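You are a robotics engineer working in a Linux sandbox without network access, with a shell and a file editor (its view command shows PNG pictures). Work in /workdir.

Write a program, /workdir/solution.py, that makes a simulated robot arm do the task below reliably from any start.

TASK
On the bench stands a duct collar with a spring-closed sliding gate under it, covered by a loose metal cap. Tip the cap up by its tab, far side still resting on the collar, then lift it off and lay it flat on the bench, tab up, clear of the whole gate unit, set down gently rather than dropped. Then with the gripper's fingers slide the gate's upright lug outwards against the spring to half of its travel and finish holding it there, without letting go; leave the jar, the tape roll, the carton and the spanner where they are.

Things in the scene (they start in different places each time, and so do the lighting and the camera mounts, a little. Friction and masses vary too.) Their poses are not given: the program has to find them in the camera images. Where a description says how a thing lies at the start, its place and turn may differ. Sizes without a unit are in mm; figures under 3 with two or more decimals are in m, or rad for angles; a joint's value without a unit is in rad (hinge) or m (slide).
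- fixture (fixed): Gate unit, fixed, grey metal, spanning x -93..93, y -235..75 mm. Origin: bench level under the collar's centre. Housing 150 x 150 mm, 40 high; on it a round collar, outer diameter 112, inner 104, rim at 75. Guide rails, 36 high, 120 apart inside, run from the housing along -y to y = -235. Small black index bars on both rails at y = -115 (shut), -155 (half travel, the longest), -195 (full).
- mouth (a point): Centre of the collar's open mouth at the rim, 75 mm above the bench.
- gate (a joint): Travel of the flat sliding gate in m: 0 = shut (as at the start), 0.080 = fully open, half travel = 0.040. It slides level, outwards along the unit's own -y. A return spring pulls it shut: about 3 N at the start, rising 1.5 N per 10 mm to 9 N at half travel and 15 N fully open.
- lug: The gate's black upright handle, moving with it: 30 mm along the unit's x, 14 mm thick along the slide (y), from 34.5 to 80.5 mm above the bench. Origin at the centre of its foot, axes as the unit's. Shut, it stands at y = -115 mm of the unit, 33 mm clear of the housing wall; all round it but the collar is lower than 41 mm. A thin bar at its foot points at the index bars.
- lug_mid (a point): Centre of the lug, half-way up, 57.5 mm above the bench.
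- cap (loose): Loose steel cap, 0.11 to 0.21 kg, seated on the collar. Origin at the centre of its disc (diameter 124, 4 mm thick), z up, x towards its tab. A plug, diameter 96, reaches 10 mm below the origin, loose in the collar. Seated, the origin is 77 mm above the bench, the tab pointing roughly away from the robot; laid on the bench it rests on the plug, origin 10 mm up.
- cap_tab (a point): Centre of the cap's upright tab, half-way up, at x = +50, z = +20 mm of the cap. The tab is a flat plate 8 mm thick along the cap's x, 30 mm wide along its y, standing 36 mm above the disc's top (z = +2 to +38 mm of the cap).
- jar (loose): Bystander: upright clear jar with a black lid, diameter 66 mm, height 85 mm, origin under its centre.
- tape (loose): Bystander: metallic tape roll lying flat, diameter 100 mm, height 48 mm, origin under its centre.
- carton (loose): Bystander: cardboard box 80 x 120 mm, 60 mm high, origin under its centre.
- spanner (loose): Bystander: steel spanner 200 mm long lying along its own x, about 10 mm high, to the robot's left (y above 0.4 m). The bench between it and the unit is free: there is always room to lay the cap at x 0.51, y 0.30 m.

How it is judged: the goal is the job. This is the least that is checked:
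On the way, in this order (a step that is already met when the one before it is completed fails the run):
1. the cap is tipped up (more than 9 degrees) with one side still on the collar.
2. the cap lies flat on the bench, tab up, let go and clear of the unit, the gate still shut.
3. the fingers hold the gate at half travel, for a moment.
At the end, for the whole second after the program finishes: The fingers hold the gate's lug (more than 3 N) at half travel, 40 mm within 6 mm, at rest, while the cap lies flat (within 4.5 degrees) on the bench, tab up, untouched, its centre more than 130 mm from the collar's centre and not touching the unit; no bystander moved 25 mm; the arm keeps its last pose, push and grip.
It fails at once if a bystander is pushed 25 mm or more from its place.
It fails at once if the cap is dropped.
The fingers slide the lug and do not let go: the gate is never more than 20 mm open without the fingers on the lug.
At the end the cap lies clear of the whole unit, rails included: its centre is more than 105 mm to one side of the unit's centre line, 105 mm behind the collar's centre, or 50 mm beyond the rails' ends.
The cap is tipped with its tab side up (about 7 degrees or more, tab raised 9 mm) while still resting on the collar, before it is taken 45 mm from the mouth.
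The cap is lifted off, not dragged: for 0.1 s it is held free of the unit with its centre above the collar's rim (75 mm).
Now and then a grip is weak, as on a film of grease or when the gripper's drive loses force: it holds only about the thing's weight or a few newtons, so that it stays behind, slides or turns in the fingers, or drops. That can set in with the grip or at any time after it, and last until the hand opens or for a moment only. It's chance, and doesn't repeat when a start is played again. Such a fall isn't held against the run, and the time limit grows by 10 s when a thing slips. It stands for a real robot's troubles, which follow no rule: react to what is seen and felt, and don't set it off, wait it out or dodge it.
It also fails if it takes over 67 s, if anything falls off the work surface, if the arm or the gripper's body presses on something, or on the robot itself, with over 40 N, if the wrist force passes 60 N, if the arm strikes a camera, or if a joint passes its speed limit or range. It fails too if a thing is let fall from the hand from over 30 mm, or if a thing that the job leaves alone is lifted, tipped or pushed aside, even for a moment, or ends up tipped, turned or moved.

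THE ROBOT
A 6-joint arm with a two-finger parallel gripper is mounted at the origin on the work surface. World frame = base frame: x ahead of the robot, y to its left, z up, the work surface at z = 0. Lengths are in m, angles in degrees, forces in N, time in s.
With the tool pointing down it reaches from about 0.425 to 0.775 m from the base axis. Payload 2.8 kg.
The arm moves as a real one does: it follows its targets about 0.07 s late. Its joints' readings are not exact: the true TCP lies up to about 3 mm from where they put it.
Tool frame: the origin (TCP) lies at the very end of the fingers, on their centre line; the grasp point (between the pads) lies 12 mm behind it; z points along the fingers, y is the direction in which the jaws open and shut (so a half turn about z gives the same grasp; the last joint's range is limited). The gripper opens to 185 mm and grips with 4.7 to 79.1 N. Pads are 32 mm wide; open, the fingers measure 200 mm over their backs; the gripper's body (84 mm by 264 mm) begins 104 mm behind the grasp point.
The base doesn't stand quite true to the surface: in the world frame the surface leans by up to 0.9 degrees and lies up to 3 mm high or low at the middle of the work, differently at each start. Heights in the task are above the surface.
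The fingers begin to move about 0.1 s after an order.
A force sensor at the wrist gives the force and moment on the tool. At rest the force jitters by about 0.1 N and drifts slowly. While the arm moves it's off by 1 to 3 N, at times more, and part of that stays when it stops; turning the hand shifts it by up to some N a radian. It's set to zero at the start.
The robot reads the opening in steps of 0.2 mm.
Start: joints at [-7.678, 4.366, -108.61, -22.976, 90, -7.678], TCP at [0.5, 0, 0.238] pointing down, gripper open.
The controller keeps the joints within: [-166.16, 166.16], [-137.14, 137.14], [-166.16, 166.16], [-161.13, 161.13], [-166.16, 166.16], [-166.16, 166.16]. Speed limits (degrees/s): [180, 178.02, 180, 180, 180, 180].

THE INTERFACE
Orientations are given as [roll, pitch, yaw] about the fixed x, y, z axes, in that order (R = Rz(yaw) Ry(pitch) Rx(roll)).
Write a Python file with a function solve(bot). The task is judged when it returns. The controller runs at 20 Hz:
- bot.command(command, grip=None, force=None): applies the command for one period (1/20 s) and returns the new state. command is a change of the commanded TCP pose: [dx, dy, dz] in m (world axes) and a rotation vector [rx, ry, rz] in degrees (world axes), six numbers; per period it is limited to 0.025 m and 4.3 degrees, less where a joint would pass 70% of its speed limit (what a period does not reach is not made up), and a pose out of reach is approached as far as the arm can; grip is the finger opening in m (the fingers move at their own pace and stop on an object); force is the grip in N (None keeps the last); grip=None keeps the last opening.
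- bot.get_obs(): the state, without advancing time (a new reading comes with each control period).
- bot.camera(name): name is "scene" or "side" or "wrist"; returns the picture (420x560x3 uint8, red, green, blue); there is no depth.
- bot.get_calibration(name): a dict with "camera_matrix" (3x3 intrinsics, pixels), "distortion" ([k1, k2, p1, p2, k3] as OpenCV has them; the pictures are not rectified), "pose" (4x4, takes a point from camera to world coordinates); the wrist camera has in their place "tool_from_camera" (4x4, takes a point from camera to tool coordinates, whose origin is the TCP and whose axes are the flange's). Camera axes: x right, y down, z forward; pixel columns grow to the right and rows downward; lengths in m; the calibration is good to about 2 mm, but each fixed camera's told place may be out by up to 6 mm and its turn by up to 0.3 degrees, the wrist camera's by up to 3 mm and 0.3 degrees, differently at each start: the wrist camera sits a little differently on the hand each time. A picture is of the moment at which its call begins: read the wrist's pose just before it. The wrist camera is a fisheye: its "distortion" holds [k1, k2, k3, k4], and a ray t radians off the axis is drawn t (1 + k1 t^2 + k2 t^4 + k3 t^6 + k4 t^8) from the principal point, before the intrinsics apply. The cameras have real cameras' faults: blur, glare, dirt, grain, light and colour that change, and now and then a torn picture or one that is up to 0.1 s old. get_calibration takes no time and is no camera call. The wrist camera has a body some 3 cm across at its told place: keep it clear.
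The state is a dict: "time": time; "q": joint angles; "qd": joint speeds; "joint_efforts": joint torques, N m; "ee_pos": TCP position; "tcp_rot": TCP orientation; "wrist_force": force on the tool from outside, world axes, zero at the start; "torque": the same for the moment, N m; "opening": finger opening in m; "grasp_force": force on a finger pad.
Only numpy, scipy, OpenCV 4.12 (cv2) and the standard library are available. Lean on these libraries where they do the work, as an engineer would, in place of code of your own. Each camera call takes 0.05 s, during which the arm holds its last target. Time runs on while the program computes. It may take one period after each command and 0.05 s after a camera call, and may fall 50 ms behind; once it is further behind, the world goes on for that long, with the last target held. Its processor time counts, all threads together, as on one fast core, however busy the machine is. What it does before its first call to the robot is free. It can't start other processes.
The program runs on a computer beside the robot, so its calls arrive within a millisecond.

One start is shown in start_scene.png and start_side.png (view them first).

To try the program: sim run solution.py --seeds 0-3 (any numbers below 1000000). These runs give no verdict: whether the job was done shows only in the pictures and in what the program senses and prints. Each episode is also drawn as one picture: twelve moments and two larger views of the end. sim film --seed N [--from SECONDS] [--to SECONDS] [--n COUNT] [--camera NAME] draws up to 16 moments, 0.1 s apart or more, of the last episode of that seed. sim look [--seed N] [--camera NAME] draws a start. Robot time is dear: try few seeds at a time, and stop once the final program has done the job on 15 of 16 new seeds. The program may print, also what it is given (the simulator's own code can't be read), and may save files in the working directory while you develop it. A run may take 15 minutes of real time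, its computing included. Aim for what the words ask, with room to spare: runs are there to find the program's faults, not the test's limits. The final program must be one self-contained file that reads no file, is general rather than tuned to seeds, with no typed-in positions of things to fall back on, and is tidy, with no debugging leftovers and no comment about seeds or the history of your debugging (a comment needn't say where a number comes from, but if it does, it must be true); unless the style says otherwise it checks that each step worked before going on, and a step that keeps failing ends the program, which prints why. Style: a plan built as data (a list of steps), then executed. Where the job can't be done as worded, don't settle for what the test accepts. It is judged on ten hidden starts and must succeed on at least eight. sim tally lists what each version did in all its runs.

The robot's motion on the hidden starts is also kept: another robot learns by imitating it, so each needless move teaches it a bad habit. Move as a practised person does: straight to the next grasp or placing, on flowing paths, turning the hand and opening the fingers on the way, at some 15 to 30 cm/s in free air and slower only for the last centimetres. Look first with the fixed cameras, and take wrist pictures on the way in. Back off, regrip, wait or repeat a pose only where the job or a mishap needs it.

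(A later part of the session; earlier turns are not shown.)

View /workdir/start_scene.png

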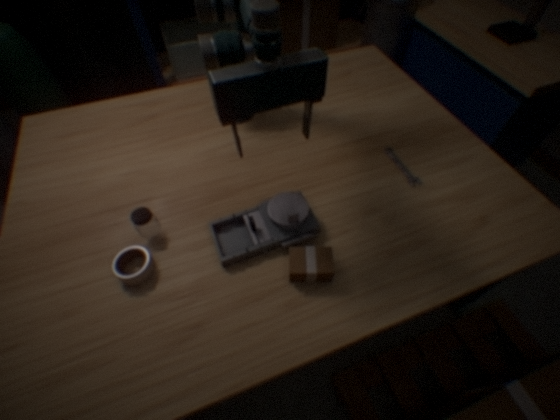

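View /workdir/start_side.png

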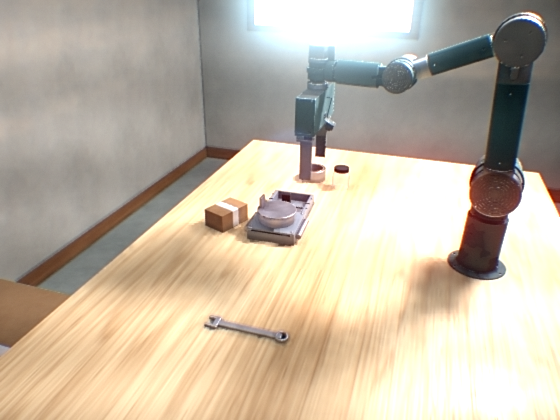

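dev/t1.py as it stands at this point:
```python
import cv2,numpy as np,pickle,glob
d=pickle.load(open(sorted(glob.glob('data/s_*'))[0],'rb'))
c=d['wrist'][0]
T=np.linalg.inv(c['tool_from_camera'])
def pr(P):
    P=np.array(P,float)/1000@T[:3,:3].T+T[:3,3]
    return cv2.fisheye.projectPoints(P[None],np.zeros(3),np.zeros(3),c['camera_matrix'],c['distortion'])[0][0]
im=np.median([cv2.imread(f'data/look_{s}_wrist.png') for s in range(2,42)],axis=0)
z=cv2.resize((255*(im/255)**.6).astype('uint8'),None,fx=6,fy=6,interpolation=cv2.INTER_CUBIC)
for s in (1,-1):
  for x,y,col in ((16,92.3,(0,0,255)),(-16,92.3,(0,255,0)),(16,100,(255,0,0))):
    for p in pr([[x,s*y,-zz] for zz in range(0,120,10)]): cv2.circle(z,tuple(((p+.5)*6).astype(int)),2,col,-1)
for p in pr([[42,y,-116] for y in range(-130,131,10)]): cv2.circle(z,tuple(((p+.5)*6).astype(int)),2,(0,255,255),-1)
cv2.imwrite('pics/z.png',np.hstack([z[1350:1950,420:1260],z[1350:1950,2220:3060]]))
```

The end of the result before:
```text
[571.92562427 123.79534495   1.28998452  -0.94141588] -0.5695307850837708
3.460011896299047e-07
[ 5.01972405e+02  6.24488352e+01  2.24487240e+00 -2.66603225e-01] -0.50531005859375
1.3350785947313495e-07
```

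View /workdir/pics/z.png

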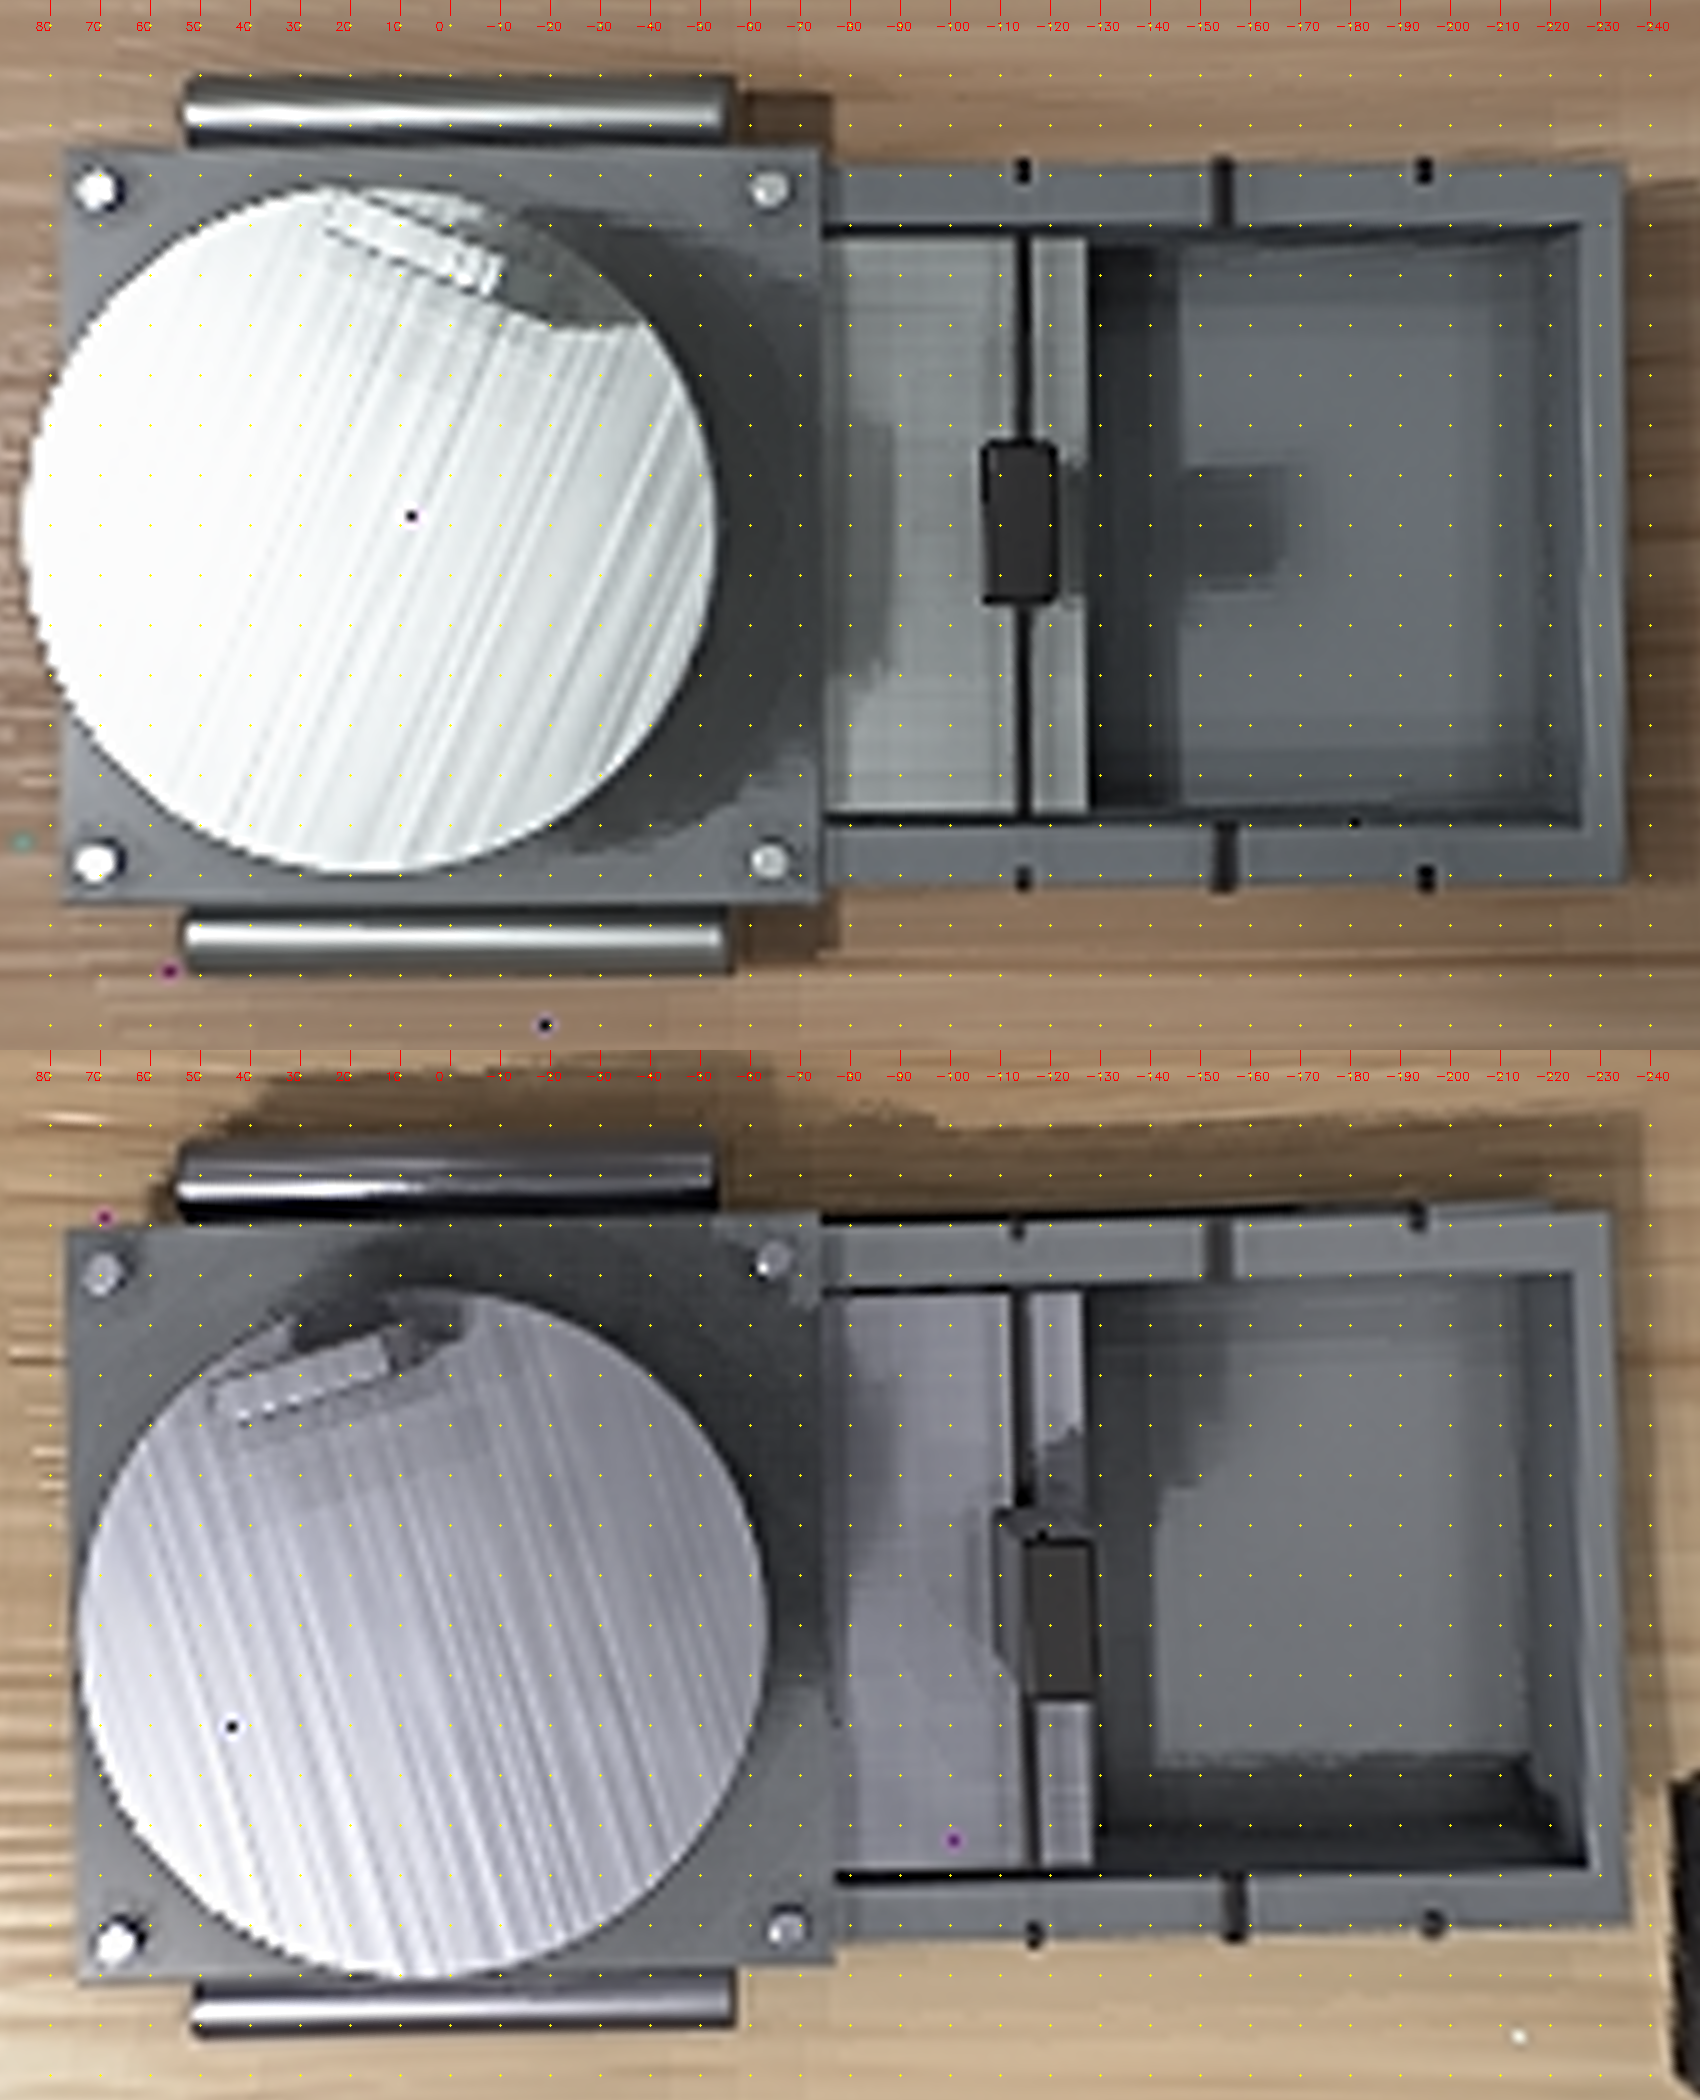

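```bash
cd /workdir; cat > dev/part_vision.py <<'E'
# ---------------------------------------------------------------- geometry

def pose(xyz=(0, 0, 0), rpy=(0, 0, 0)):
    T = np.eye(4)
    T[:3, :3] = Rotation.from_euler("xyz", rpy, degrees=True).as_matrix()
    T[:3, 3] = xyz
    return T


def twist(v):
    """Pose from a shift (m) and a rotation vector (rad)."""
    T = np.eye(4)
    T[:3, :3] = cv2.Rodrigues(np.array(v[3:], float))[0]
    T[:3, 3] = v[:3]
    return T


def rotvec(R):
    return Rotation.from_matrix(R).as_rotvec()


def apply(T, points):
    return np.asarray(points) @ T[:3, :3].T + T[:3, 3]


def shifted(T, x=0.0, y=0.0, z=0.0):
    """T moved along the world's axes."""
    return pose((x, y, z)) @ T


def heading(T):
    return np.degrees(np.arctan2(T[1, 0], T[0, 0]))


def tilt(T):
    return np.degrees(np.arccos(min(1.0, abs(T[2, 2]))))


def wrap(degrees):
    return (degrees + 180) % 360 - 180


# ---------------------------------------------------------------- models (given in mm)
# An edge model is an array of rows [point, tangent]; a solid is (low corner, high corner, round).

def lines(segments, step=4):
    rows = []
    for a, b in np.array(segments, float):
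        n = max(2, round(norm(b - a) / step))
        rows += [[*(a + (b - a) * (i + 0.5) / n) * MM, *(b - a) / norm(b - a)] for i in range(n)]
    return np.array(rows)


def rectangle(x0, x1, y0, y1, z):
    corners = [(x0, y0, z), (x1, y0, z), (x1, y1, z), (x0, y1, z)]
    return list(zip(corners, corners[1:] + corners[:1]))


def circle(radius, z, n=72):
    a = np.linspace(0, 2 * np.pi, n, endpoint=False)
    c, s = np.cos(a), np.sin(a)
    return np.c_[radius * MM * c, radius * MM * s, np.full(n, z * MM), -s, c, np.zeros(n)]


def box(x0, x1, y0, y1, z0, z1):
    return np.array([x0, y0, z0]) * MM, np.array([x1, y1, z1]) * MM, False


def cylinder(radius, z0, z1):
    return *box(-radius, radius, -radius, radius, z0, z1)[:2], True


def placed(T, solids):
    return [(inv(T), solid) for solid in solids]


SIDES = (-1, 1)
UNIT_EDGES = np.vstack([
    lines(rectangle(-75, 75, -75, 75, 40), 5),
    lines(rectangle(-72, 72, -235, -80, 36)[:2] + [((-72, -80, 36), (-72, -235, 36))], 5),
    lines([((60 * s, -132, 36), (60 * s, -223, 36)) for s in SIDES], 5),
    lines([((-58, -225, 36), (58, -225, 36))], 5),
    lines([((61 * s, y, 36.5), (71 * s, y, 36.5)) for s in SIDES for y in (-153, -157)], 2)])
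GATE_EDGES = np.vstack([
    lines([((-56, -127, 34.5), (56, -127, 34.5))], 3),
    lines([((18 * s, y, 35.5), (56 * s, y, 35.5)) for s in SIDES for y in (-113.5, -116.5)], 3)])
LUG_EDGES = lines(rectangle(-15, 15, -122, -108, 80.5), 3)
RIM_EDGES = circle(62, 2)
TAB_LINES = [lines([segment], 2.5) for segment in
             rectangle(46, 54, -15, 15, 38) + rectangle(46, 54, -15, 15, 2)
             + [((x, y, 4), (x, y, 36)) for x in (46, 54) for y in (-15, 15)]]
TAB_EDGES = np.vstack(TAB_LINES)

UNIT_SOLIDS = [box(-74, 74, -74, 74, 0, 39), cylinder(57, 40, 74)]
LUG_SOLIDS = [box(-16, 16, -123, -107, 36, 79)]
CAP_SOLIDS = [cylinder(61, -2, 1), box(46.3, 53.7, -14.7, 14.7, 1, 37.7)]
CAP_OUTLINE = [cylinder(65, -4, 3), box(44, 56, -17, 17, 1, 40)]


def hand_solids(opening):
    w = opening / 2 / MM
    return [box(-44, 44, -140, 140, -260, -158),
            box(-19, 19, w - 3, w + 12, -160, 3), box(-19, 19, -w - 12, -w + 3, -160, 3)]


def fingertip_edges(opening):
    w = opening / 2 / MM
    return lines([segment for s in SIDES for segment in (
        ((-13, s * w, 0), (13, s * w, 0)),
        ((-16, s * w, -6), (-16, s * w, -50)),
        ((16, s * (w + 7.5), -6), (16, s * (w + 7.5), -50)))], 2)


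# ---------------------------------------------------------------- vision

class View:
    """A picture, as log brightness and log red/blue, with the camera that took it."""

    def __init__(self, rgb, calibration, camera, solids=()):
        self.matrix = np.array(calibration["camera_matrix"], float)
        self.distortion = np.array(calibration["distortion"], float)
        self.lens = cv2.fisheye if "tool_from_camera" in calibration else cv2
        self.camera = camera
        self.solids = list(solids)
        self.size = np.array(rgb.shape[1::-1])
        log = cv2.log(cv2.GaussianBlur(rgb.astype(np.float32), (0, 0), 0.7) + 12)
        self.layers = cv2.transform(log, np.float32([[0.3, 0.5, 0.2], [1, 0, -1]]))

    def project(self, points):
        local = apply(inv(self.camera), points).reshape(1, -1, 3)
        uv = self.lens.projectPoints(local, np.zeros(3), np.zeros(3), self.matrix, self.distortion)[0]
        return uv.reshape(*points.shape[:-1], 2)

    def sample(self, uv):
        return cv2.remap(self.layers, uv.astype(np.float32), None, cv2.INTER_LINEAR,
                         borderMode=cv2.BORDER_REPLICATE)

    def sees(self, points, uv, solids=()):
        """Which points lie in the picture with no solid between them and the camera."""
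        eye = self.camera[:3, 3]
        seen = np.all((uv > 3) & (uv < self.size - 4), axis=-1)
        seen &= (points - eye) @ self.camera[:3, 2] > 0
        for to_solid, (low, high, is_round) in self.solids + list(solids):
            p = apply(to_solid, points)
            ray = apply(to_solid, eye) - p + 1e-12
            a, b = (low - p) / ray, (high - p) / ray
            enter = np.maximum(np.minimum(a, b).max(-1), 0)
            leave = np.minimum(np.maximum(a, b).min(-1), 1)
            hit = enter < leave
            if is_round:
                p, ray = p[..., :2], ray[..., :2]
                nearest = np.clip(-(p * ray).sum(-1) / (ray * ray).sum(-1), enter, leave)
                hit &= norm(p + nearest[..., None] * ray, axis=-1) < high[0]
            seen &= ~hit
        return seen

    def trace(self, poses, edges):
        """World points, pixels and pixel normals of an edge model at one pose or at many."""
        turn = np.swapaxes(poses[..., :3, :3], -1, -2)
        points = edges[:, :3] @ turn + poses[..., None, :3, 3]
        uv = self.project(points)
        along = self.project(points + edges[:, 3:] @ turn * MM) - uv
        normal = along[..., ::-1] * (1, -1) / (norm(along, axis=-1, keepdims=True) + 1e-9)
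        return points, uv, normal

    def contrast(self, uv, normal, gap=0.8):
        return self.sample(uv + gap * normal) - self.sample(uv - gap * normal)

    def find_edges(self, uv, normal, reach):
        """Offset (pixels) and strength of the best edge across each model point."""
        steps = np.arange(-reach - 0.5, reach + 0.6, 0.5)
        across = normal[:, None]
        strength = norm(self.contrast(uv[:, None] + steps[:, None] * across, across, 0.5), axis=-1)
        before, at, after = strength[:, :-2], strength[:, 1:-1], strength[:, 2:]
        merit = np.sqrt(at) * (at >= before) * (at >= after) / (1 + (steps[1:-1] / reach) ** 2)
        best = np.arange(len(uv)), merit.argmax(1)
        before, at, after = before[best], at[best], after[best]
        vertex = np.clip((after - before) / (4 * at - 2 * before - 2 * after + 1e-6), -0.5, 0.5)
        return steps[1:-1][best[1]] + 0.5 * vertex, at * (merit[best] > 0)


def fit(views, start, edges, slack, reaches, solids=(), own_solids=()):
    """Pull an edge model onto the pictures' edges by reweighted Gauss-Newton steps.

    slack: how far the pose may stray along and about its own axes (mm, degrees; 0 = fixed).
    reaches: the search distance in pixels, for each round.
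    Returns the pose and the share of the visible model points that lie on an edge.
    """
    slack = np.array(slack) * ([MM] * 3 + [np.pi / 180] * 3)
    free = np.flatnonzero(slack)
    nudges = np.array([twist(1e-2 * slack[i] * np.eye(6)[i]) for i in free])
    visible = []
    for view in views:
        points, uv, _ = view.trace(start, edges)
        seen = view.sees(points, uv, list(solids) + placed(start, own_solids))
        if seen.sum() >= max(8, 0.15 * len(edges)):
            visible.append((view, edges[seen]))
    if not visible:
        return start, 0.0
    T, moved = start, np.zeros(len(free))
    for reach in reaches:
        rows = []
        for view, model in visible:
            _, uv, normal = view.trace(T, model)
            nudged = view.project(np.array([apply(T @ nudge, model[:, :3]) for nudge in nudges]))
            rows.append((((nudged - uv) * normal).sum(-1).T / 1e-2, *view.find_edges(uv, normal, reach)))
        jacobian, offset, strength = (np.concatenate(part) for part in zip(*rows))
        step = np.zeros(len(free))
        for scale in (0.6 * reach, 0.3 * reach, 0.2 * reach):
            miss = offset - jacobian @ step
            weight = strength / (strength + 0.04) / (1 + (miss / scale) ** 2) ** 2
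            weighted = jacobian.T * weight
            step = np.linalg.solve(weighted @ jacobian + np.eye(len(free)), weighted @ offset - moved)
        moved += step
        T = T @ twist(np.eye(6)[free].T @ (step * slack[free]))
    return T, np.mean((abs(offset - jacobian @ step) < 0.7) & (strength > 0.02))


def greyness(views, points):
    """How unlike the wooden bench the given points look: 0 for wood, 1 for bare metal."""
    total, count = 0, 1e-6
    for view in views:
        uv = view.project(points)
        seen = view.sees(points, uv)
        red = view.sample(uv)[..., 1]
        metal, wood = np.percentile(red[seen], (2, 55))
        total = total + seen * np.clip((wood - red) / (wood - metal + 1e-3), 0, 1)
        count = count + seen
    return (total / count).astype(np.float32)


def search_unit(views):
    """The unit's rough pose, both ways round, from its grey footprint on the bench."""
    cell, half = 6 * MM, 36
    x, y = np.meshgrid(np.arange(0.15, 0.95, cell), np.arange(-0.6, 0.6, cell))
    grey = greyness(views, np.dstack([x, y, np.full_like(x, 0.036)]))
    in_reach = (np.hypot(x, y) > 0.38) & (np.hypot(x, y) < 0.8)
    u, v = np.meshgrid(*[np.arange(-half, half + 1) * cell] * 2)
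    found = []
    for yaw in range(-90, 90, 3):
        c, s = np.cos(np.radians(yaw)), np.sin(np.radians(yaw))
        outside = np.maximum(abs(c * u + s * v) - 0.078, abs(c * v - s * u) - 0.157)
        inner = np.clip(0.5 - outside / cell, 0, 1)
        ring = (outside < 0.03) - inner
        score = cv2.filter2D(grey, -1, inner / inner.sum() - ring / ring.sum()) * in_reach
        i = score.argmax()
        found.append((score.flat[i], x.flat[i], y.flat[i], yaw))
    _, x, y, yaw = max(found)
    return [pose((x, y, 0), (0, 0, yaw + turn)) @ pose((0, 0.08, 0)) for turn in (0, 180)]


def tab_scores(view, cap, turns, solids=()):
    """How well the tab's edges show in a picture, for each of the cap's turns about its axis."""
    spins = np.tile(np.eye(4), (len(turns), 1, 1))
    spins[:, :3, :3] = Rotation.from_euler("z", np.c_[turns], degrees=True).as_matrix()
    points, uv, normal = view.trace(cap @ spins, TAB_EDGES)
    seen = view.sees(points, uv, solids)
    eye = np.einsum("nji,j->ni", spins[:, :3, :3], apply(inv(cap), view.camera[:3, 3]))
    low, high, _ = CAP_SOLIDS[1]
    facing = ((TAB_EDGES[:, :3] > high) & (eye[:, None] > high)
              | (TAB_EDGES[:, :3] < low) & (eye[:, None] < low))
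    seen &= facing.any(-1)
    step = view.contrast(uv, normal)[..., 0] * seen
    length = norm(np.gradient(uv, axis=1), axis=-1)
    score, first = 0, 0
    for line in TAB_LINES:
        part = slice(first, first + len(line))
        first += len(line)
        count = seen[:, part].sum(1)
        mean = abs(step[:, part].sum(1)) / np.maximum(count, 1)
        score = score + count * length[:, part][:, 1] * mean / (mean + 0.06)
    return score
E
cat > dev/head.py <<'E'
import cv2
import numpy as np
from numpy.linalg import inv, norm
from scipy.spatial.transform import Rotation
MM=1e-3
E
cat > dev/t3.py <<'E'
exec(open('dev/head.py').read()+open('dev/part_vision.py').read())
import pickle,glob,time
np.set_printoptions(precision=1,suppress=True,linewidth=200)
d=pickle.load(open(sorted(glob.glob('data/s_*'))[0],'rb'))
c=d['wrist'][0]; H=pose(d['obs']['ee_pos'],d['obs']['tcp_rot']); op=d['obs']['opening']
outs=[];ds=[]
for s in range(2,42):
    rgb=cv2.imread(f'data/look_{s}_wrist.png')[...,::-1].copy()
    t0=time.time()
    M=c['tool_from_camera']
    v=View(rgb,c,M)
    F,qf=fit([v],np.eye(4),fingertip_edges(op),(3,3,3,0,0,0),(5,3,2)); M=inv(F)@M; ds.append(F[:3,3]*1e3)
    v=View(rgb,c,H@M,placed(H,hand_solids(op)))
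    t1=time.time()
    cands=search_unit([v]);t2=time.time()
    res=[]
    for U in cands:
        E=np.vstack([UNIT_EDGES,GATE_EDGES,LUG_EDGES,circle(62,79)])
        res.append(fit([v],U,E,(10,10,3,.5,.5,4),(8,6,4,3,2,2),own_solids=UNIT_SOLIDS+LUG_SOLIDS+[cylinder(61,75,78)]))
    U,q=max(res,key=lambda r:r[1]);t3=time.time()
    C0=U@pose((0,0,.077))
    C,qc=fit([v],C0,RIM_EDGES,(3,3,1,0,0,0),(3,2,2))
    turns=np.arange(-60,61,1.5)-heading(C)
    sc=tab_scores(v,C,turns);t4=time.time()
    b=sc.argmax(); second=sc[abs(turns-turns[b])>8].max()
    C=C@pose(rpy=(0,0,turns[b]))
    print(s,F[:3,3]*1e3,'%.2f'%qf,'U',U[:3,3]*1e3,'%.1f tilt %.1f'%(heading(U),tilt(U)),'q %.2f %.2f'%(res[0][1],res[1][1]),'coarse',(inv(U)@cands[0])[:2,3]*1e3,'cap',(inv(C0)@C)[:3,3]*1e3,'%.2f yaw %.0f %.0f/%.0f'%(qc,heading(C),sc[b],second),np.diff([t0,t1,t2,t3,t4])*1e3)
    ctr=v.project(C[None,:3,3])[0].astype(int); z=cv2.resize((255*(rgb[...,::-1]/255)**.7).astype('u1'),None,fx=2.5,fy=2.5,interpolation=cv2.INTER_CUBIC)
    for T,E in((U,UNIT_EDGES),(C,TAB_EDGES[:30:2])):
        for p in v.project(apply(T,E[:,:3])): z[int((p[1]+.5)*2.5),int((p[0]+.5)*2.5)]=(0,0,255)
    x,y=(ctr*2.5).astype(int); outs.append(z[y-150:y+50,x-110:x+110])
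print(np.mean(ds,0),np.std(ds,0))
cv2.imwrite('pics/z.png',np.vstack([np.hstack(outs[i:i+8]) for i in range(0,40,8)]))
E
OPENBLAS_NUM_THREADS=1 python3 dev/t3.py
```

View /workdir/pics/z.png

```text
2 [-0.8  1.9 -0.9] 0.79 U [590.   18.3  -1.7] -14.0 tilt 0.1 q 0.94 0.40 coarse [ 1.  -0.8] cap [ 0.4  0.4 -0. ] 0.88 yaw -36 46/37 [ 14.5 117.6  16.7   7.3]
3 [ 1.7  1.2 -2.9] 0.76 U [566.2 -58.8  -4.5] -18.4 tilt 0.5 q 0.88 0.37 coarse [-2.3  2.3] cap [-0.4 -0.1 -0.2] 0.86 yaw -36 56/40 [  7.1 109.6  14.7   7.2]
4 [2.2 1.5 0.5] 0.68 U [546.9 -49.7   1.8] -21.2 tilt 0.5 q 0.84 0.33 coarse [ 4.1 -0.1] cap [ 0.2 -0.2 -0.4] 0.85 yaw -36 75/62 [  8.2 122.4  18.9   8.1]
5 [ 3.2  2.1 -0.5] 0.68 U [625.2 -58.1  -3.3] -18.8 tilt 0.2 q 0.87 0.37 coarse [3.1 1.8] cap [-0.4 -0.3 -0.3] 0.90 yaw -40 70/59 [  8.3 120.2  23.5   7.8]
6 [ 0.9  2.1 -3.6] 0.74 U [528.7  11.9   0.8] -11.1 tilt 0.7 q 0.94 0.36 coarse [3.8 1.1] cap [ 0.6  0.2 -0.2] 1.00 yaw -21 65/56 [  8.5 114.8  16.6   7.7]
7 [ 1.2  0.7 -2.3] 0.82 U [561.9  75.2   0.2] -21.4 tilt 0.3 q 0.90 0.37 coarse [ 0.9 -0.2] cap [-0.4  0.7 -0.3] 0.97 yaw -7 71/55 [  7.  110.   16.5   7.9]
8 [ 0.4  0.4 -1.9] 0.75 U [537.4  81.7  -1.6] 12.9 tilt 0.4 q 0.86 0.38 coarse [4.4 1.6] cap [ 0.5 -0.1 -0.2] 0.99 yaw 12 56/54 [  7.4 115.2  16.7   7.4]
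9 [ 1.3  2.6 -2.1] 0.84 U [576.6 -28.2  -1.5] 22.4 tilt 0.7 q 0.88 0.24 coarse [1.  0.5] cap [ 0.8  1.  -0.2] 0.90 yaw 42 57/49 [  8.2 116.8  17.6   7.4]
10 [-0.5 -0.9 -0.1] 0.70 U [498.9  61.2   0.8] 0.9 tilt 0.3 q 0.90 0.45 coarse [5.1 0.7] cap [-0.1 -0.4 -0.2] 0.94 yaw 14 62/58 [  7.  110.6  16.6   7.2]
11 [-0.9  2.7 -0.8] 0.70 U [592.7 -77.4  -1.8] -26.1 tilt 0.6 q 0.85 0.40 coarse [ 2.  -0.5] cap [-0.5  0.4 -0.4] 0.75 yaw -44 58/56 [  6.6 108.1  14.7   7. ]
12 [ 2.3  1.  -3.5] 0.71 U [430.  163.1  -1.8] 4.9 tilt 0.1 q 0.57 0.24 coarse [3.8 0.5] cap [-0.4 -0.5 -0. ] 0.18 yaw -43 34/33 [  7.3 114.   14.8   7.2]
13 [ 1.4  3.2 -2.9] 0.75 U [570.5 127.2  -0.4] -0.9 tilt 0.1 q 0.89 0.30 coarse [3.7 0.7] cap [-0.5  1.1 -0.4] 0.94 yaw -21 58/48 [  8.2 116.1  18.    7.3]
14 [ 0.2  2.  -1.9] 0.77 U [423.9  86.8  -2.3] 34.0 tilt 0.3 q 0.80 0.29 coarse [12.  -0.3] cap [ 0.4 -0.1 -0.2] 0.88 yaw 45 57/42 [  7.  116.7  17.3   8.4]
15 [ 1.7 -1.4 -3.4] 0.76 U [493.5 139.1  -2. ] -18.6 tilt 0.4 q 0.85 0.35 coarse [10.1 -1.2] cap [-0.5 -0.6 -0.3] 1.00 yaw -27 71/53 [  8.3 123.4  19.3   8.7]
16 [-0.2  1.  -2.9] 0.76 U [588.2 -80.4   1.5] 9.1 tilt 0.5 q 0.86 0.41 coarse [-1.1 -2.4] cap [ 0.3 -0.4 -0.4] 0.97 yaw 25 69/55 [  7.3 115.   18.1   8.4]
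17 [ 3.   1.  -3.5] 0.65 U [622.2 -78.   -0.6] 15.8 tilt 0.1 q 0.83 0.34 coarse [-1.1 -0.4] cap [ 0.  -0.1 -0.1] 0.83 yaw 21 58/52 [  7.9 121.7  18.3   8.2]
18 [-0.4  1.6 -3. ] 0.78 U [551.9  61.9  -0.3] -18.8 tilt 0.2 q 0.89 0.37 coarse [0.  2.4] cap [ 0.2  0.2 -0.1] 0.93 yaw -15 70/54 [  8.6 115.4  16.8   7.5]
19 [ 0.8 -0.2 -1.7] 0.71 U [581.3  85.7  -1.1] -32.5 tilt 0.5 q 0.89 0.29 coarse [2.3 0.7] cap [-0.6 -0.  -0.3] 0.96 yaw -31 72/62 [  7.4 117.   16.7   7.4]
20 [ 1.1  1.3 -2.8] 0.70 U [638.9 -95.9   1.7] -23.7 tilt 0.4 q 0.88 0.41 coarse [-0.7  0.8] cap [ 0.1 -0.2 -0.4] 0.90 yaw -1 69/55 [  7.2 120.5  17.2   7.5]
21 [ 1.9  0.8 -0.1] 0.58 U [536.2 -40.4   3.4] -9.7 tilt 1.1 q 0.88 0.42 coarse [-1.6 -0.8] cap [ 0.2  0.6 -0.2] 0.82 yaw -27 76/65 [  7.8 120.3  15.5   7.7]
22 [ 0.5  1.8 -0.6] 0.80 U [580.  -17.2  -2.8] 11.9 tilt 0.7 q 0.91 0.39 coarse [-2.7 -0. ] cap [-0.1  0.7 -0.2] 0.99 yaw 28 74/59 [  6.7 113.2  16.1   7. ]
23 [ 0.6  1.9 -3.9] 0.73 U [549.1 103.8  -0.2] 8.7 tilt 0.7 q 0.88 0.39 coarse [-3.7 -0.2] cap [ 0.2  0.7 -0.5] 0.94 yaw -4 72/61 [  6.8 117.8  19.5   7.7]
24 [-1.9 -1.  -0.7] 0.64 U [488.5  99.2  -0.4] 15.6 tilt 0.4 q 0.91 0.36 coarse [-2.9  1.8] cap [-0.2  0.2 -0.2] 0.97 yaw -3 64/57 [  7.1 113.6  15.8   7.2]
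25 [ 0.1 -0.8 -1.6] 0.80 U [474.6 -90.9   1.4] -23.6 tilt 0.2 q 0.89 0.33 coarse [1.  2.6] cap [-0.4 -0.4 -0.1] 0.90 yaw -10 63/49 [  7.  113.   13.4   8.9]
26 [-1.   0.4 -1.7] 0.83 U [481.1 -33.1  -2.4] -0.7 tilt 0.4 q 0.91 0.25 coarse [9.  5.1] cap [-0.1  0.1 -0.7] 0.99 yaw -15 62/49 [  9.6 142.4  18.6   8.6]
27 [-0.2  1.1  4.7] 0.70 U [455.9 -25.1   0.4] -6.5 tilt 0.1 q 0.28 0.24 coarse [2.2 3. ] cap [-1.3 -0.3  0. ] 0.33 yaw -43 45/39 [  9.5 117.7  14.7   7.5]
28 [-0.5  0.3 -0.2] 0.46 U [545.  -12.3   0.9] -27.2 tilt 0.5 q 0.89 0.40 coarse [-6.7  2.9] cap [-0.5 -0.3 -0.2] 1.00 yaw -9 59/53 [  8.2 111.5  15.5   7.3]
29 [-0.2  1.6 -2.9] 0.79 U [431.6  -9.2  -2.4] -6.5 tilt 0.2 q 0.53 0.43 coarse [2.3 5.1] cap [-0.8 -0.1 -0.1] 0.93 yaw -13 62/50 [  7.2 113.   15.3   7.7]
30 [ 0.2  1.3 -0.6] 0.72 U [481.8 -69.8  -2.2] -12.0 tilt 0.5 q 0.89 0.34 coarse [ 3.2 -1.4] cap [-0.1  0.1 -0.3] 0.78 yaw -30 71/58 [  7.7 116.9  16.6   8.1]
31 [0.1 0.1 6.7] 0.53 U [590.5 -17.3   7.9] 19.7 tilt 0.6 q 0.85 0.28 coarse [ 1.7 -3.4] cap [-0.1 -0.4 -0.2] 0.99 yaw 3 74/62 [  8.4 113.2  16.8   7.6]
32 [ 1.6  0.7 -2.9] 0.69 U [456.   -2.4  -0.9] -7.2 tilt 0.4 q 0.82 0.30 coarse [-4.1  3.5] cap [-0.4  0.8 -0.4] 0.86 yaw -0 59/48 [  8.9 119.8  18.    7.9]
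33 [-0.8  1.3 -1.4] 0.42 U [614.7 100.6  -2.5] -12.0 tilt 0.4 q 0.88 0.40 coarse [1.5 2. ] cap [ 0.2  0.1 -0.2] 0.82 yaw -11 77/62 [  9.8 123.4  18.8   7.9]
34 [-0.3  0.4 -1.6] 0.84 U [509.  -38.9  -2.5] -0.8 tilt 0.2 q 0.85 0.34 coarse [ 1.  -1.1] cap [ 0.1  0.4 -0.1] 0.81 yaw 18 67/50 [  7.3 114.8  17.8   8.2]
35 [-0.6  1.7  0.4] 0.71 U [556.8 -76.2  -1.5] 19.1 tilt 0.3 q 0.90 0.32 coarse [1.2 2. ] cap [-0.7 -0.8 -0.4] 0.93 yaw 38 59/48 [  8.6 122.7  19.1   8.2]
36 [ 1.8  2.3 -0.2] 0.78 U [474.5  23.    1.4] -22.6 tilt 0.3 q 0.86 0.29 coarse [-3.1  2.7] cap [-0.2 -0.3 -0.3] 0.81 yaw -5 59/51 [  9.3 118.3  14.2   7.7]
37 [0.6 0.8 0.3] 0.77 U [652.6 -51.4   0.2] -7.4 tilt 0.9 q 0.86 0.36 coarse [ 2.1 -1.4] cap [ 0.   0.4 -0. ] 0.85 yaw -28 64/51 [  7.3 118.2  18.4   7.8]
38 [ 0.1  1.8 -2.4] 0.79 U [483.  -75.6  -0. ] 10.1 tilt 0.4 q 0.86 0.32 coarse [-2.  -1.9] cap [-0.1 -0.3 -0.4] 0.83 yaw 10 59/52 [  7.3 118.6  18.5   7.8]
39 [0.5 0.6 3.1] 0.80 U [453.6  -6.2   2. ] -6.7 tilt 0.2 q 0.91 0.39 coarse [4.5 2.3] cap [-0.5 -0.  -0.2] 1.00 yaw -20 71/56 [  7.3 111.7  16.3   7.8]
40 [ 0.8 -0.9  0.6] 0.72 U [545.9  47.3   0.1] -24.3 tilt 0.8 q 0.91 0.42 coarse [-3.8  0.3] cap [ 0.3  0.7 -0.5] 0.94 yaw -31 67/54 [  9.3 121.8  17.8   7.4]
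41 [ 0.7 -1.   2. ] 0.68 U [506.9 149.4   2.9] 4.3 tilt 0.8 q 0.84 0.37 coarse [5.1 2.1] cap [ 0.4  0.2 -0.1] 0.92 yaw 9 69/53 [  7.4 109.7  16.    7.4]
[ 0.6  1.  -1.1] [1.1 1.1 2.2]
```

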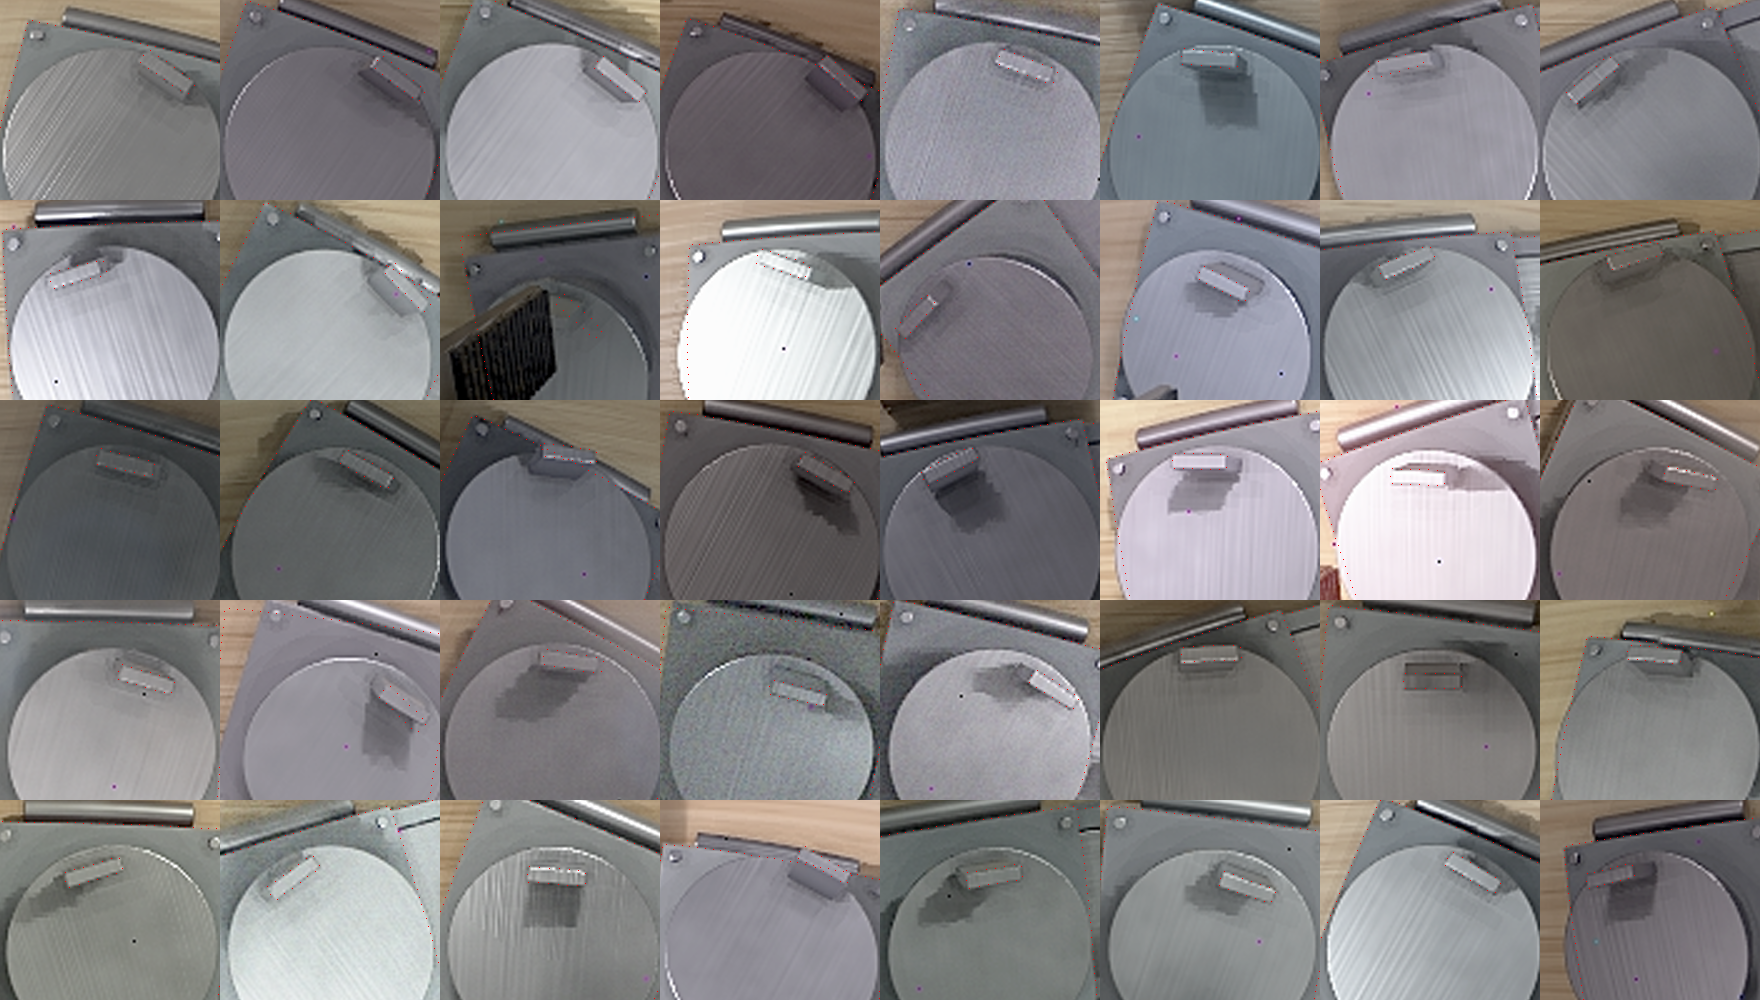

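```bash
cd /workdir; cat > dev/t4.py <<'E'
exec(open('dev/head.py').read()+open('dev/part_vision.py').read())
import pickle,glob,time
np.set_printoptions(precision=1,suppress=True,linewidth=200)
d=pickle.load(open(sorted(glob.glob('data/s_*'))[0],'rb'))
c=d['wrist'][0]; op=d['obs']['opening']
E=fingertip_edges(op); O=[]
for s in range(2,42):
    rgb=cv2.imread(f'data/look_{s}_wrist.png')[...,::-1].copy()
    v=View(rgb,c,c['tool_from_camera'])
    _,uv,n=v.trace(np.eye(4),E)
    st=np.arange(-6,6.1,.25)
    C=v.contrast(uv[:,None]+st[:,None]*n[:,None],n[:,None],.5)
    i=0;row=[]
    for k in (13,22,22)*2:
        p=norm(C[i:i+k].mean(0),axis=-1); row.append(st[p.argmax()]); 
        if s==2: print(n[i+k//2],uv[i],uv[i+k-1],[st[norm(C[j:j+5].mean(0),axis=-1).argmax()] for j in range(i,i+k-4,4)])
        i+=k
    O.append(row)
O=np.array(O);print(O[:12]);print(np.median(O,0),O.std(0))
E
python3 dev/t4.py
cat > dev/part_motion.py <<'E'
# ---------------------------------------------------------------- motion

class StepFailed(Exception):
    pass


class Arm:
    """Moves a lead pose along straight legs; the arm gets a running mean of it, so paths flow."""

    BLEND = np.hanning(9)[1:-1]

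    def __init__(self, bot):
        self.bot = bot
        self.state = bot.get_obs()
        self.target = self.hand
        self.trail = deque([self.target] * len(self.BLEND), maxlen=len(self.BLEND))
        self.grip, self.squeeze = None, None

    @property
    def hand(self):
        return pose(self.state["ee_pos"], self.state["tcp_rot"])

    @property
    def force(self):
        return np.array(self.state["wrist_force"])

    @property
    def opening(self):
        return self.state["opening"]

    @property
    def lead(self):
        return self.trail[-1]

    def tick(self, lead=None):
        """One control period."""
        self.trail.append(self.lead if lead is None else lead)
        trail = np.array(self.trail)
        position = np.average(trail[:, :3, 3], axis=0, weights=self.BLEND)
        rotation = Rotation.from_matrix(trail[:, :3, :3]).mean(self.BLEND).as_matrix()
        shift = position - self.target[:3, 3]
        turn = rotvec(rotation @ self.target[:3, :3].T)
        self.target = np.eye(4)
        self.target[:3, :3], self.target[:3, 3] = rotation, position
        self.state = self.bot.command([*shift, *np.degrees(turn)], self.grip, self.squeeze)

    def glide(self, goal, speed, turn_rate=TURN_RATE):
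        """Lead towards goal(), which may change on the way; yields the seconds left after each period."""
        while True:
            T = goal()
            shift = T[:3, 3] - self.lead[:3, 3]
            turn = rotvec(T[:3, :3] @ self.lead[:3, :3].T)
            left = max(norm(shift) / speed, np.degrees(norm(turn)) / turn_rate)
            share = PERIOD / max(left, PERIOD)
            lead = twist([0, 0, 0, *turn * share]) @ self.lead
            lead[:3, 3] = self.lead[:3, 3] + shift * share
            self.tick(lead)
            yield max(0.0, left - PERIOD)
            if left <= PERIOD:
                return

    def settle(self):
        """Let the arm catch up with the lead; yields after each period."""
        for _ in range(len(self.BLEND)):
            self.tick()
            yield 0.0

    def halt(self, at):
        self.trail.extend([at] * len(self.BLEND))
        self.tick()
E
cat > dev/explore_main.py <<'E'
from collections import deque
PERIOD=.05; TURN_RATE=75
E
cat > dev/explore_tail.py <<'E'
def run(g):
    for _ in g: pass
def solve(bot):
    np.set_printoptions(precision=1,suppress=True,linewidth=200)
    arm=Arm(bot); cal={n:bot.get_calibration(n) for n in('scene','side','wrist')}
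    sv=View(bot.camera('scene'),cal['scene'],cal['scene']['pose'],placed(arm.hand,hand_solids(arm.opening)))
    rgb=bot.camera('wrist'); M=cal['wrist']['tool_from_camera']
    F,qf=fit([View(rgb,cal['wrist'],M)],np.eye(4),fingertip_edges(arm.opening),(3,3,1,0,0,0),(4,3,2)); M=inv(F)@M
    def look():
        arm.state=bot.get_obs();H=arm.hand
        return View(bot.camera('wrist'),cal['wrist'],H@M,placed(H,hand_solids(arm.opening)))
    v=look()
    E=np.vstack([UNIT_EDGES,GATE_EDGES,LUG_EDGES,circle(62,79)])
    S=UNIT_SOLIDS+LUG_SOLIDS+[cylinder(61,75,78)]
    U,q=max([fit([v],U,E,(10,10,3,.5,.5,4),(8,6,4,3,2,2),own_solids=S) for U in search_unit([sv,v])],key=lambda r:r[1])
    turns=np.arange(-60,61,1.5)-heading(U)
    def tab(v,U):
        C,qc=fit([v],U@pose((0,0,.077)),RIM_EDGES,(3,3,1,0,0,0),(3,2,2))
        sc=tab_scores(v,C,turns); return C@pose(rpy=(0,0,turns[sc.argmax()]))
    C=tab(v,U); print('U',U[:3,3]*1e3,heading(U),q,'C',C[:3,3]*1e3,heading(C))
    assert q>.7
    side=-90 if heading(C)>0 else 90
    G=pose((.05,0,.011),(180,0,side))
    def report():
        v=look(); U2,q=fit([v],U,E,(10,10,6,.5,.5,3),(8,6,4,3,2,2),own_solids=S); C2=tab(v,U2)
        print('%.2f'%arm.state['time'],U2[:3,3]*1e3,'%.1f %.2f'%(heading(U2),q),C2[:3,3]*1e3,'%.1f'%heading(C2))
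    arm.grip,arm.squeeze=.045,25
    for i,_ in enumerate(arm.glide(lambda:shifted(C@G,z=.065),.25)):
        if i%8==7: report()
    for i,_ in enumerate(arm.glide(lambda:C@G,.1)):
        if i%5==2: report()
    run(arm.settle()); report()
    bot.mark('close'); arm.grip=0
    for _ in range(16): arm.tick()
    report(); bot.mark('tip')
    P=C@pose((-.056,0,-.002)); H0=arm.lead
    for a in np.linspace(0,15,18)[1:]:
        arm.tick(P@pose(rpy=(0,-a,0))@inv(P)@H0)
    run(arm.settle()); look(); bot.camera('side'); bot.camera('scene'); bot.mark('lift')
    H=shifted(arm.lead,z=.025); run(arm.glide(lambda:H,.1))
    L=pose((.51,.30,.01+U[2,3]),(0,0,heading(C)-side/2))
    run(arm.glide(lambda:shifted(L@G,z=.09),.25))
    run(arm.glide(lambda:shifted(L@G,z=.012),.15));bot.mark('down')
    for i,_ in enumerate(arm.glide(lambda:shifted(L@G,z=-.015),.02)):
        if i<=8: f0=arm.force[2]
        if arm.force[2]-f0>4: break
    arm.halt(arm.target);arm.tick();arm.tick();bot.mark('open');arm.grip=.045
    for _ in range(6): arm.tick()
    run(arm.glide(lambda:shifted(L@G,z=.11),.2));look()
    K=U@pose((0,-.115,.052),(180,0,0))
    for i,_ in enumerate(arm.glide(lambda:shifted(K,z=.07),.25)):
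        if i==3: look()
    E=np.vstack([UNIT_EDGES,GATE_EDGES]); S=UNIT_SOLIDS+LUG_SOLIDS
    def report():
        v=look(); U2,q=fit([v],U,UNIT_EDGES,(10,10,6,.5,.5,3),(8,6,4,3,2,2),own_solids=S)
        print('%.2f'%arm.state['time'],U2[:3,3]*1e3,'%.1f %.2f'%(heading(U2),q))
    for i,_ in enumerate(arm.glide(lambda:K,.1)):
        if i%5==2: report()
    run(arm.settle()); report(); bot.mark('close');arm.grip=0;arm.squeeze=40
    for _ in range(14): arm.tick()
    report();bot.mark('slide')
    K=U@pose((0,-.155,.052),(180,0,0))
    run(arm.glide(lambda:K,.06));run(arm.settle());report()
E
cat > dev/rec.py <<'E'
import pickle as _p, time as _t, numpy as _np
class _Rec:
    def __init__(s,bot): s.b=bot; s.log=[]; s.pics=[]; s.marks=[]; s.cal={n:bot.get_calibration(n) for n in('scene','side','wrist')}; s.log.append((None,None,bot.get_obs()))
    def command(s,c,grip=None,force=None):
        o=s.b.command(c,grip,force); s.log.append((list(c),grip,o)); return o
    def get_obs(s): return s.b.get_obs()
    def get_calibration(s,n): return s.b.get_calibration(n)
    def camera(s,n):
        o=s.b.get_obs(); im=s.b.camera(n); s.pics.append((n,o,im)); return im
    def mark(s,m): s.marks.append((s.log[-1][2]['time'],m))
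_solve=solve
def solve(bot):
    r=_Rec(bot)
    try: _solve(r)
    finally:
        f='/workdir/data/r_%d.pkl'%int(_t.time()*1000); print(f)
        _p.dump(dict(log=r.log,pics=r.pics,marks=r.marks,cal=r.cal),open(f,'wb'))
E
cat dev/head.py dev/explore_main.py dev/part_vision.py dev/part_motion.py dev/explore_tail.py dev/rec.py > dev/explore.py
sim run dev/explore.py --seeds 2
```

```text
[-1.   0.1] [182.2 267.5] [179.4 241.9] [np.float64(-1.5), np.float64(-1.75), np.float64(-1.75)]
[0.7 0.7] [180.1 274.5] [161.2 295.3] [np.float64(1.75), np.float64(1.75), np.float64(1.75), np.float64(1.75), np.float64(1.75)]
[0.6 0.8] [168.4 239.4] [145.9 254.2] [np.float64(2.75), np.float64(2.5), np.float64(2.25), np.float64(2.25), np.float64(2.0)]
[-1.  -0.1] [385.8 267.2] [388.7 241.8] [np.float64(-2.25), np.float64(-2.5), np.float64(-2.5)]
[ 0.7 -0.7] [388.  274.1] [407.9 294.4] [np.float64(1.0), np.float64(1.0), np.float64(0.75), np.float64(0.75), np.float64(1.0)]
[ 0.5 -0.8] [399.8 239.3] [423.  253.8] [np.float64(-1.25), np.float64(-1.0), np.float64(-5.5), np.float64(-5.75), np.float64(-0.5)]
[[-1.8  1.8  2.2 -2.2  1.  -1. ]
 [ 0.  -0.5  6.  -2.5  2.8 -3.2]
 [-1.8 -0.8 -0.8 -1.2  3.8 -3.2]
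 [-1.8 -2.  -2.2 -2.2  5.   4. ]
 [-0.5  0.8  1.  -3.8  3.2  1.8]
 [ 0.2 -0.5  6.  -1.8  2.2 -4.8]
 [ 0.2 -0.8  0.  -1.5  0.8 -0.2]
 [-1.8  0.8  0.5 -3.5  3.8  2.2]
 [ 1.  -0.5  0.8  0.8 -0.2 -1.2]
 [-2.5  2.5  3.  -3.   1.5  2.8]
 [ 0.5 -1.8  4.2 -2.8  3.2 -3.8]
 [-2.   1.   0.8 -4.5  4.   2.2]]
[-0.4 -0.1  1.5 -2.2  2.2 -2.2] [1.3 1.6 2.5 1.4 1.6 3. ]
seed 2: ran (14.13 s, 0.13 s of it while the program computed)
  peaks (forces smoothed over 0.04 s; joint_speed as a share of its limit): {'wrist_N': 27.42, 'joint_speed': 0.41}
  printed:
    U [590.   18.3  -1.5] -13.981948778834958 0.9400428265524625 C [590.5  18.7  75.5] -35.9999891144192
    0.68 [590.4  18.5  -1.4] -14.2 0.58 [590.2  19.1  75.7] -34.7
    1.23 [591.   18.5  -1.4] -13.8 0.75 [590.8  19.8  75.6] -34.3
    1.53 [590.8  19.2  -5.4] -13.9 0.82 [590.6  19.9  71.7] -29.9
    1.83 [590.   19.2  -6. ] -13.9 0.86 [589.7  19.7  71. ] -37.4
    2.23 [590.2  19.2  -1.9] -13.9 0.83 [589.8  19.9  74.8] -35.9
    3.08 [590.2  19.3  -2.2] -13.9 0.84 [591.   19.9  74.7] 51.0
    9.88 [591.2  19.7  -1.5] -14.2 0.72
    10.18 [590.3  19.4  -1.4] -14.0 0.89
    10.48 [590.2  19.2  -4.3] -14.0 0.81
    10.93 [590.2  19.9  -1.9] -14.0 0.84
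    11.68 [590.2  19.8  -1.8] -14.0 0.85
    12.78 [590.3  19.8  -2.4] -14.0 0.84
    /workdir/data/r_1799213264444.pkl
seed 2 drawn, picture: /workdir/pics/film_3_2.png
1 run
```

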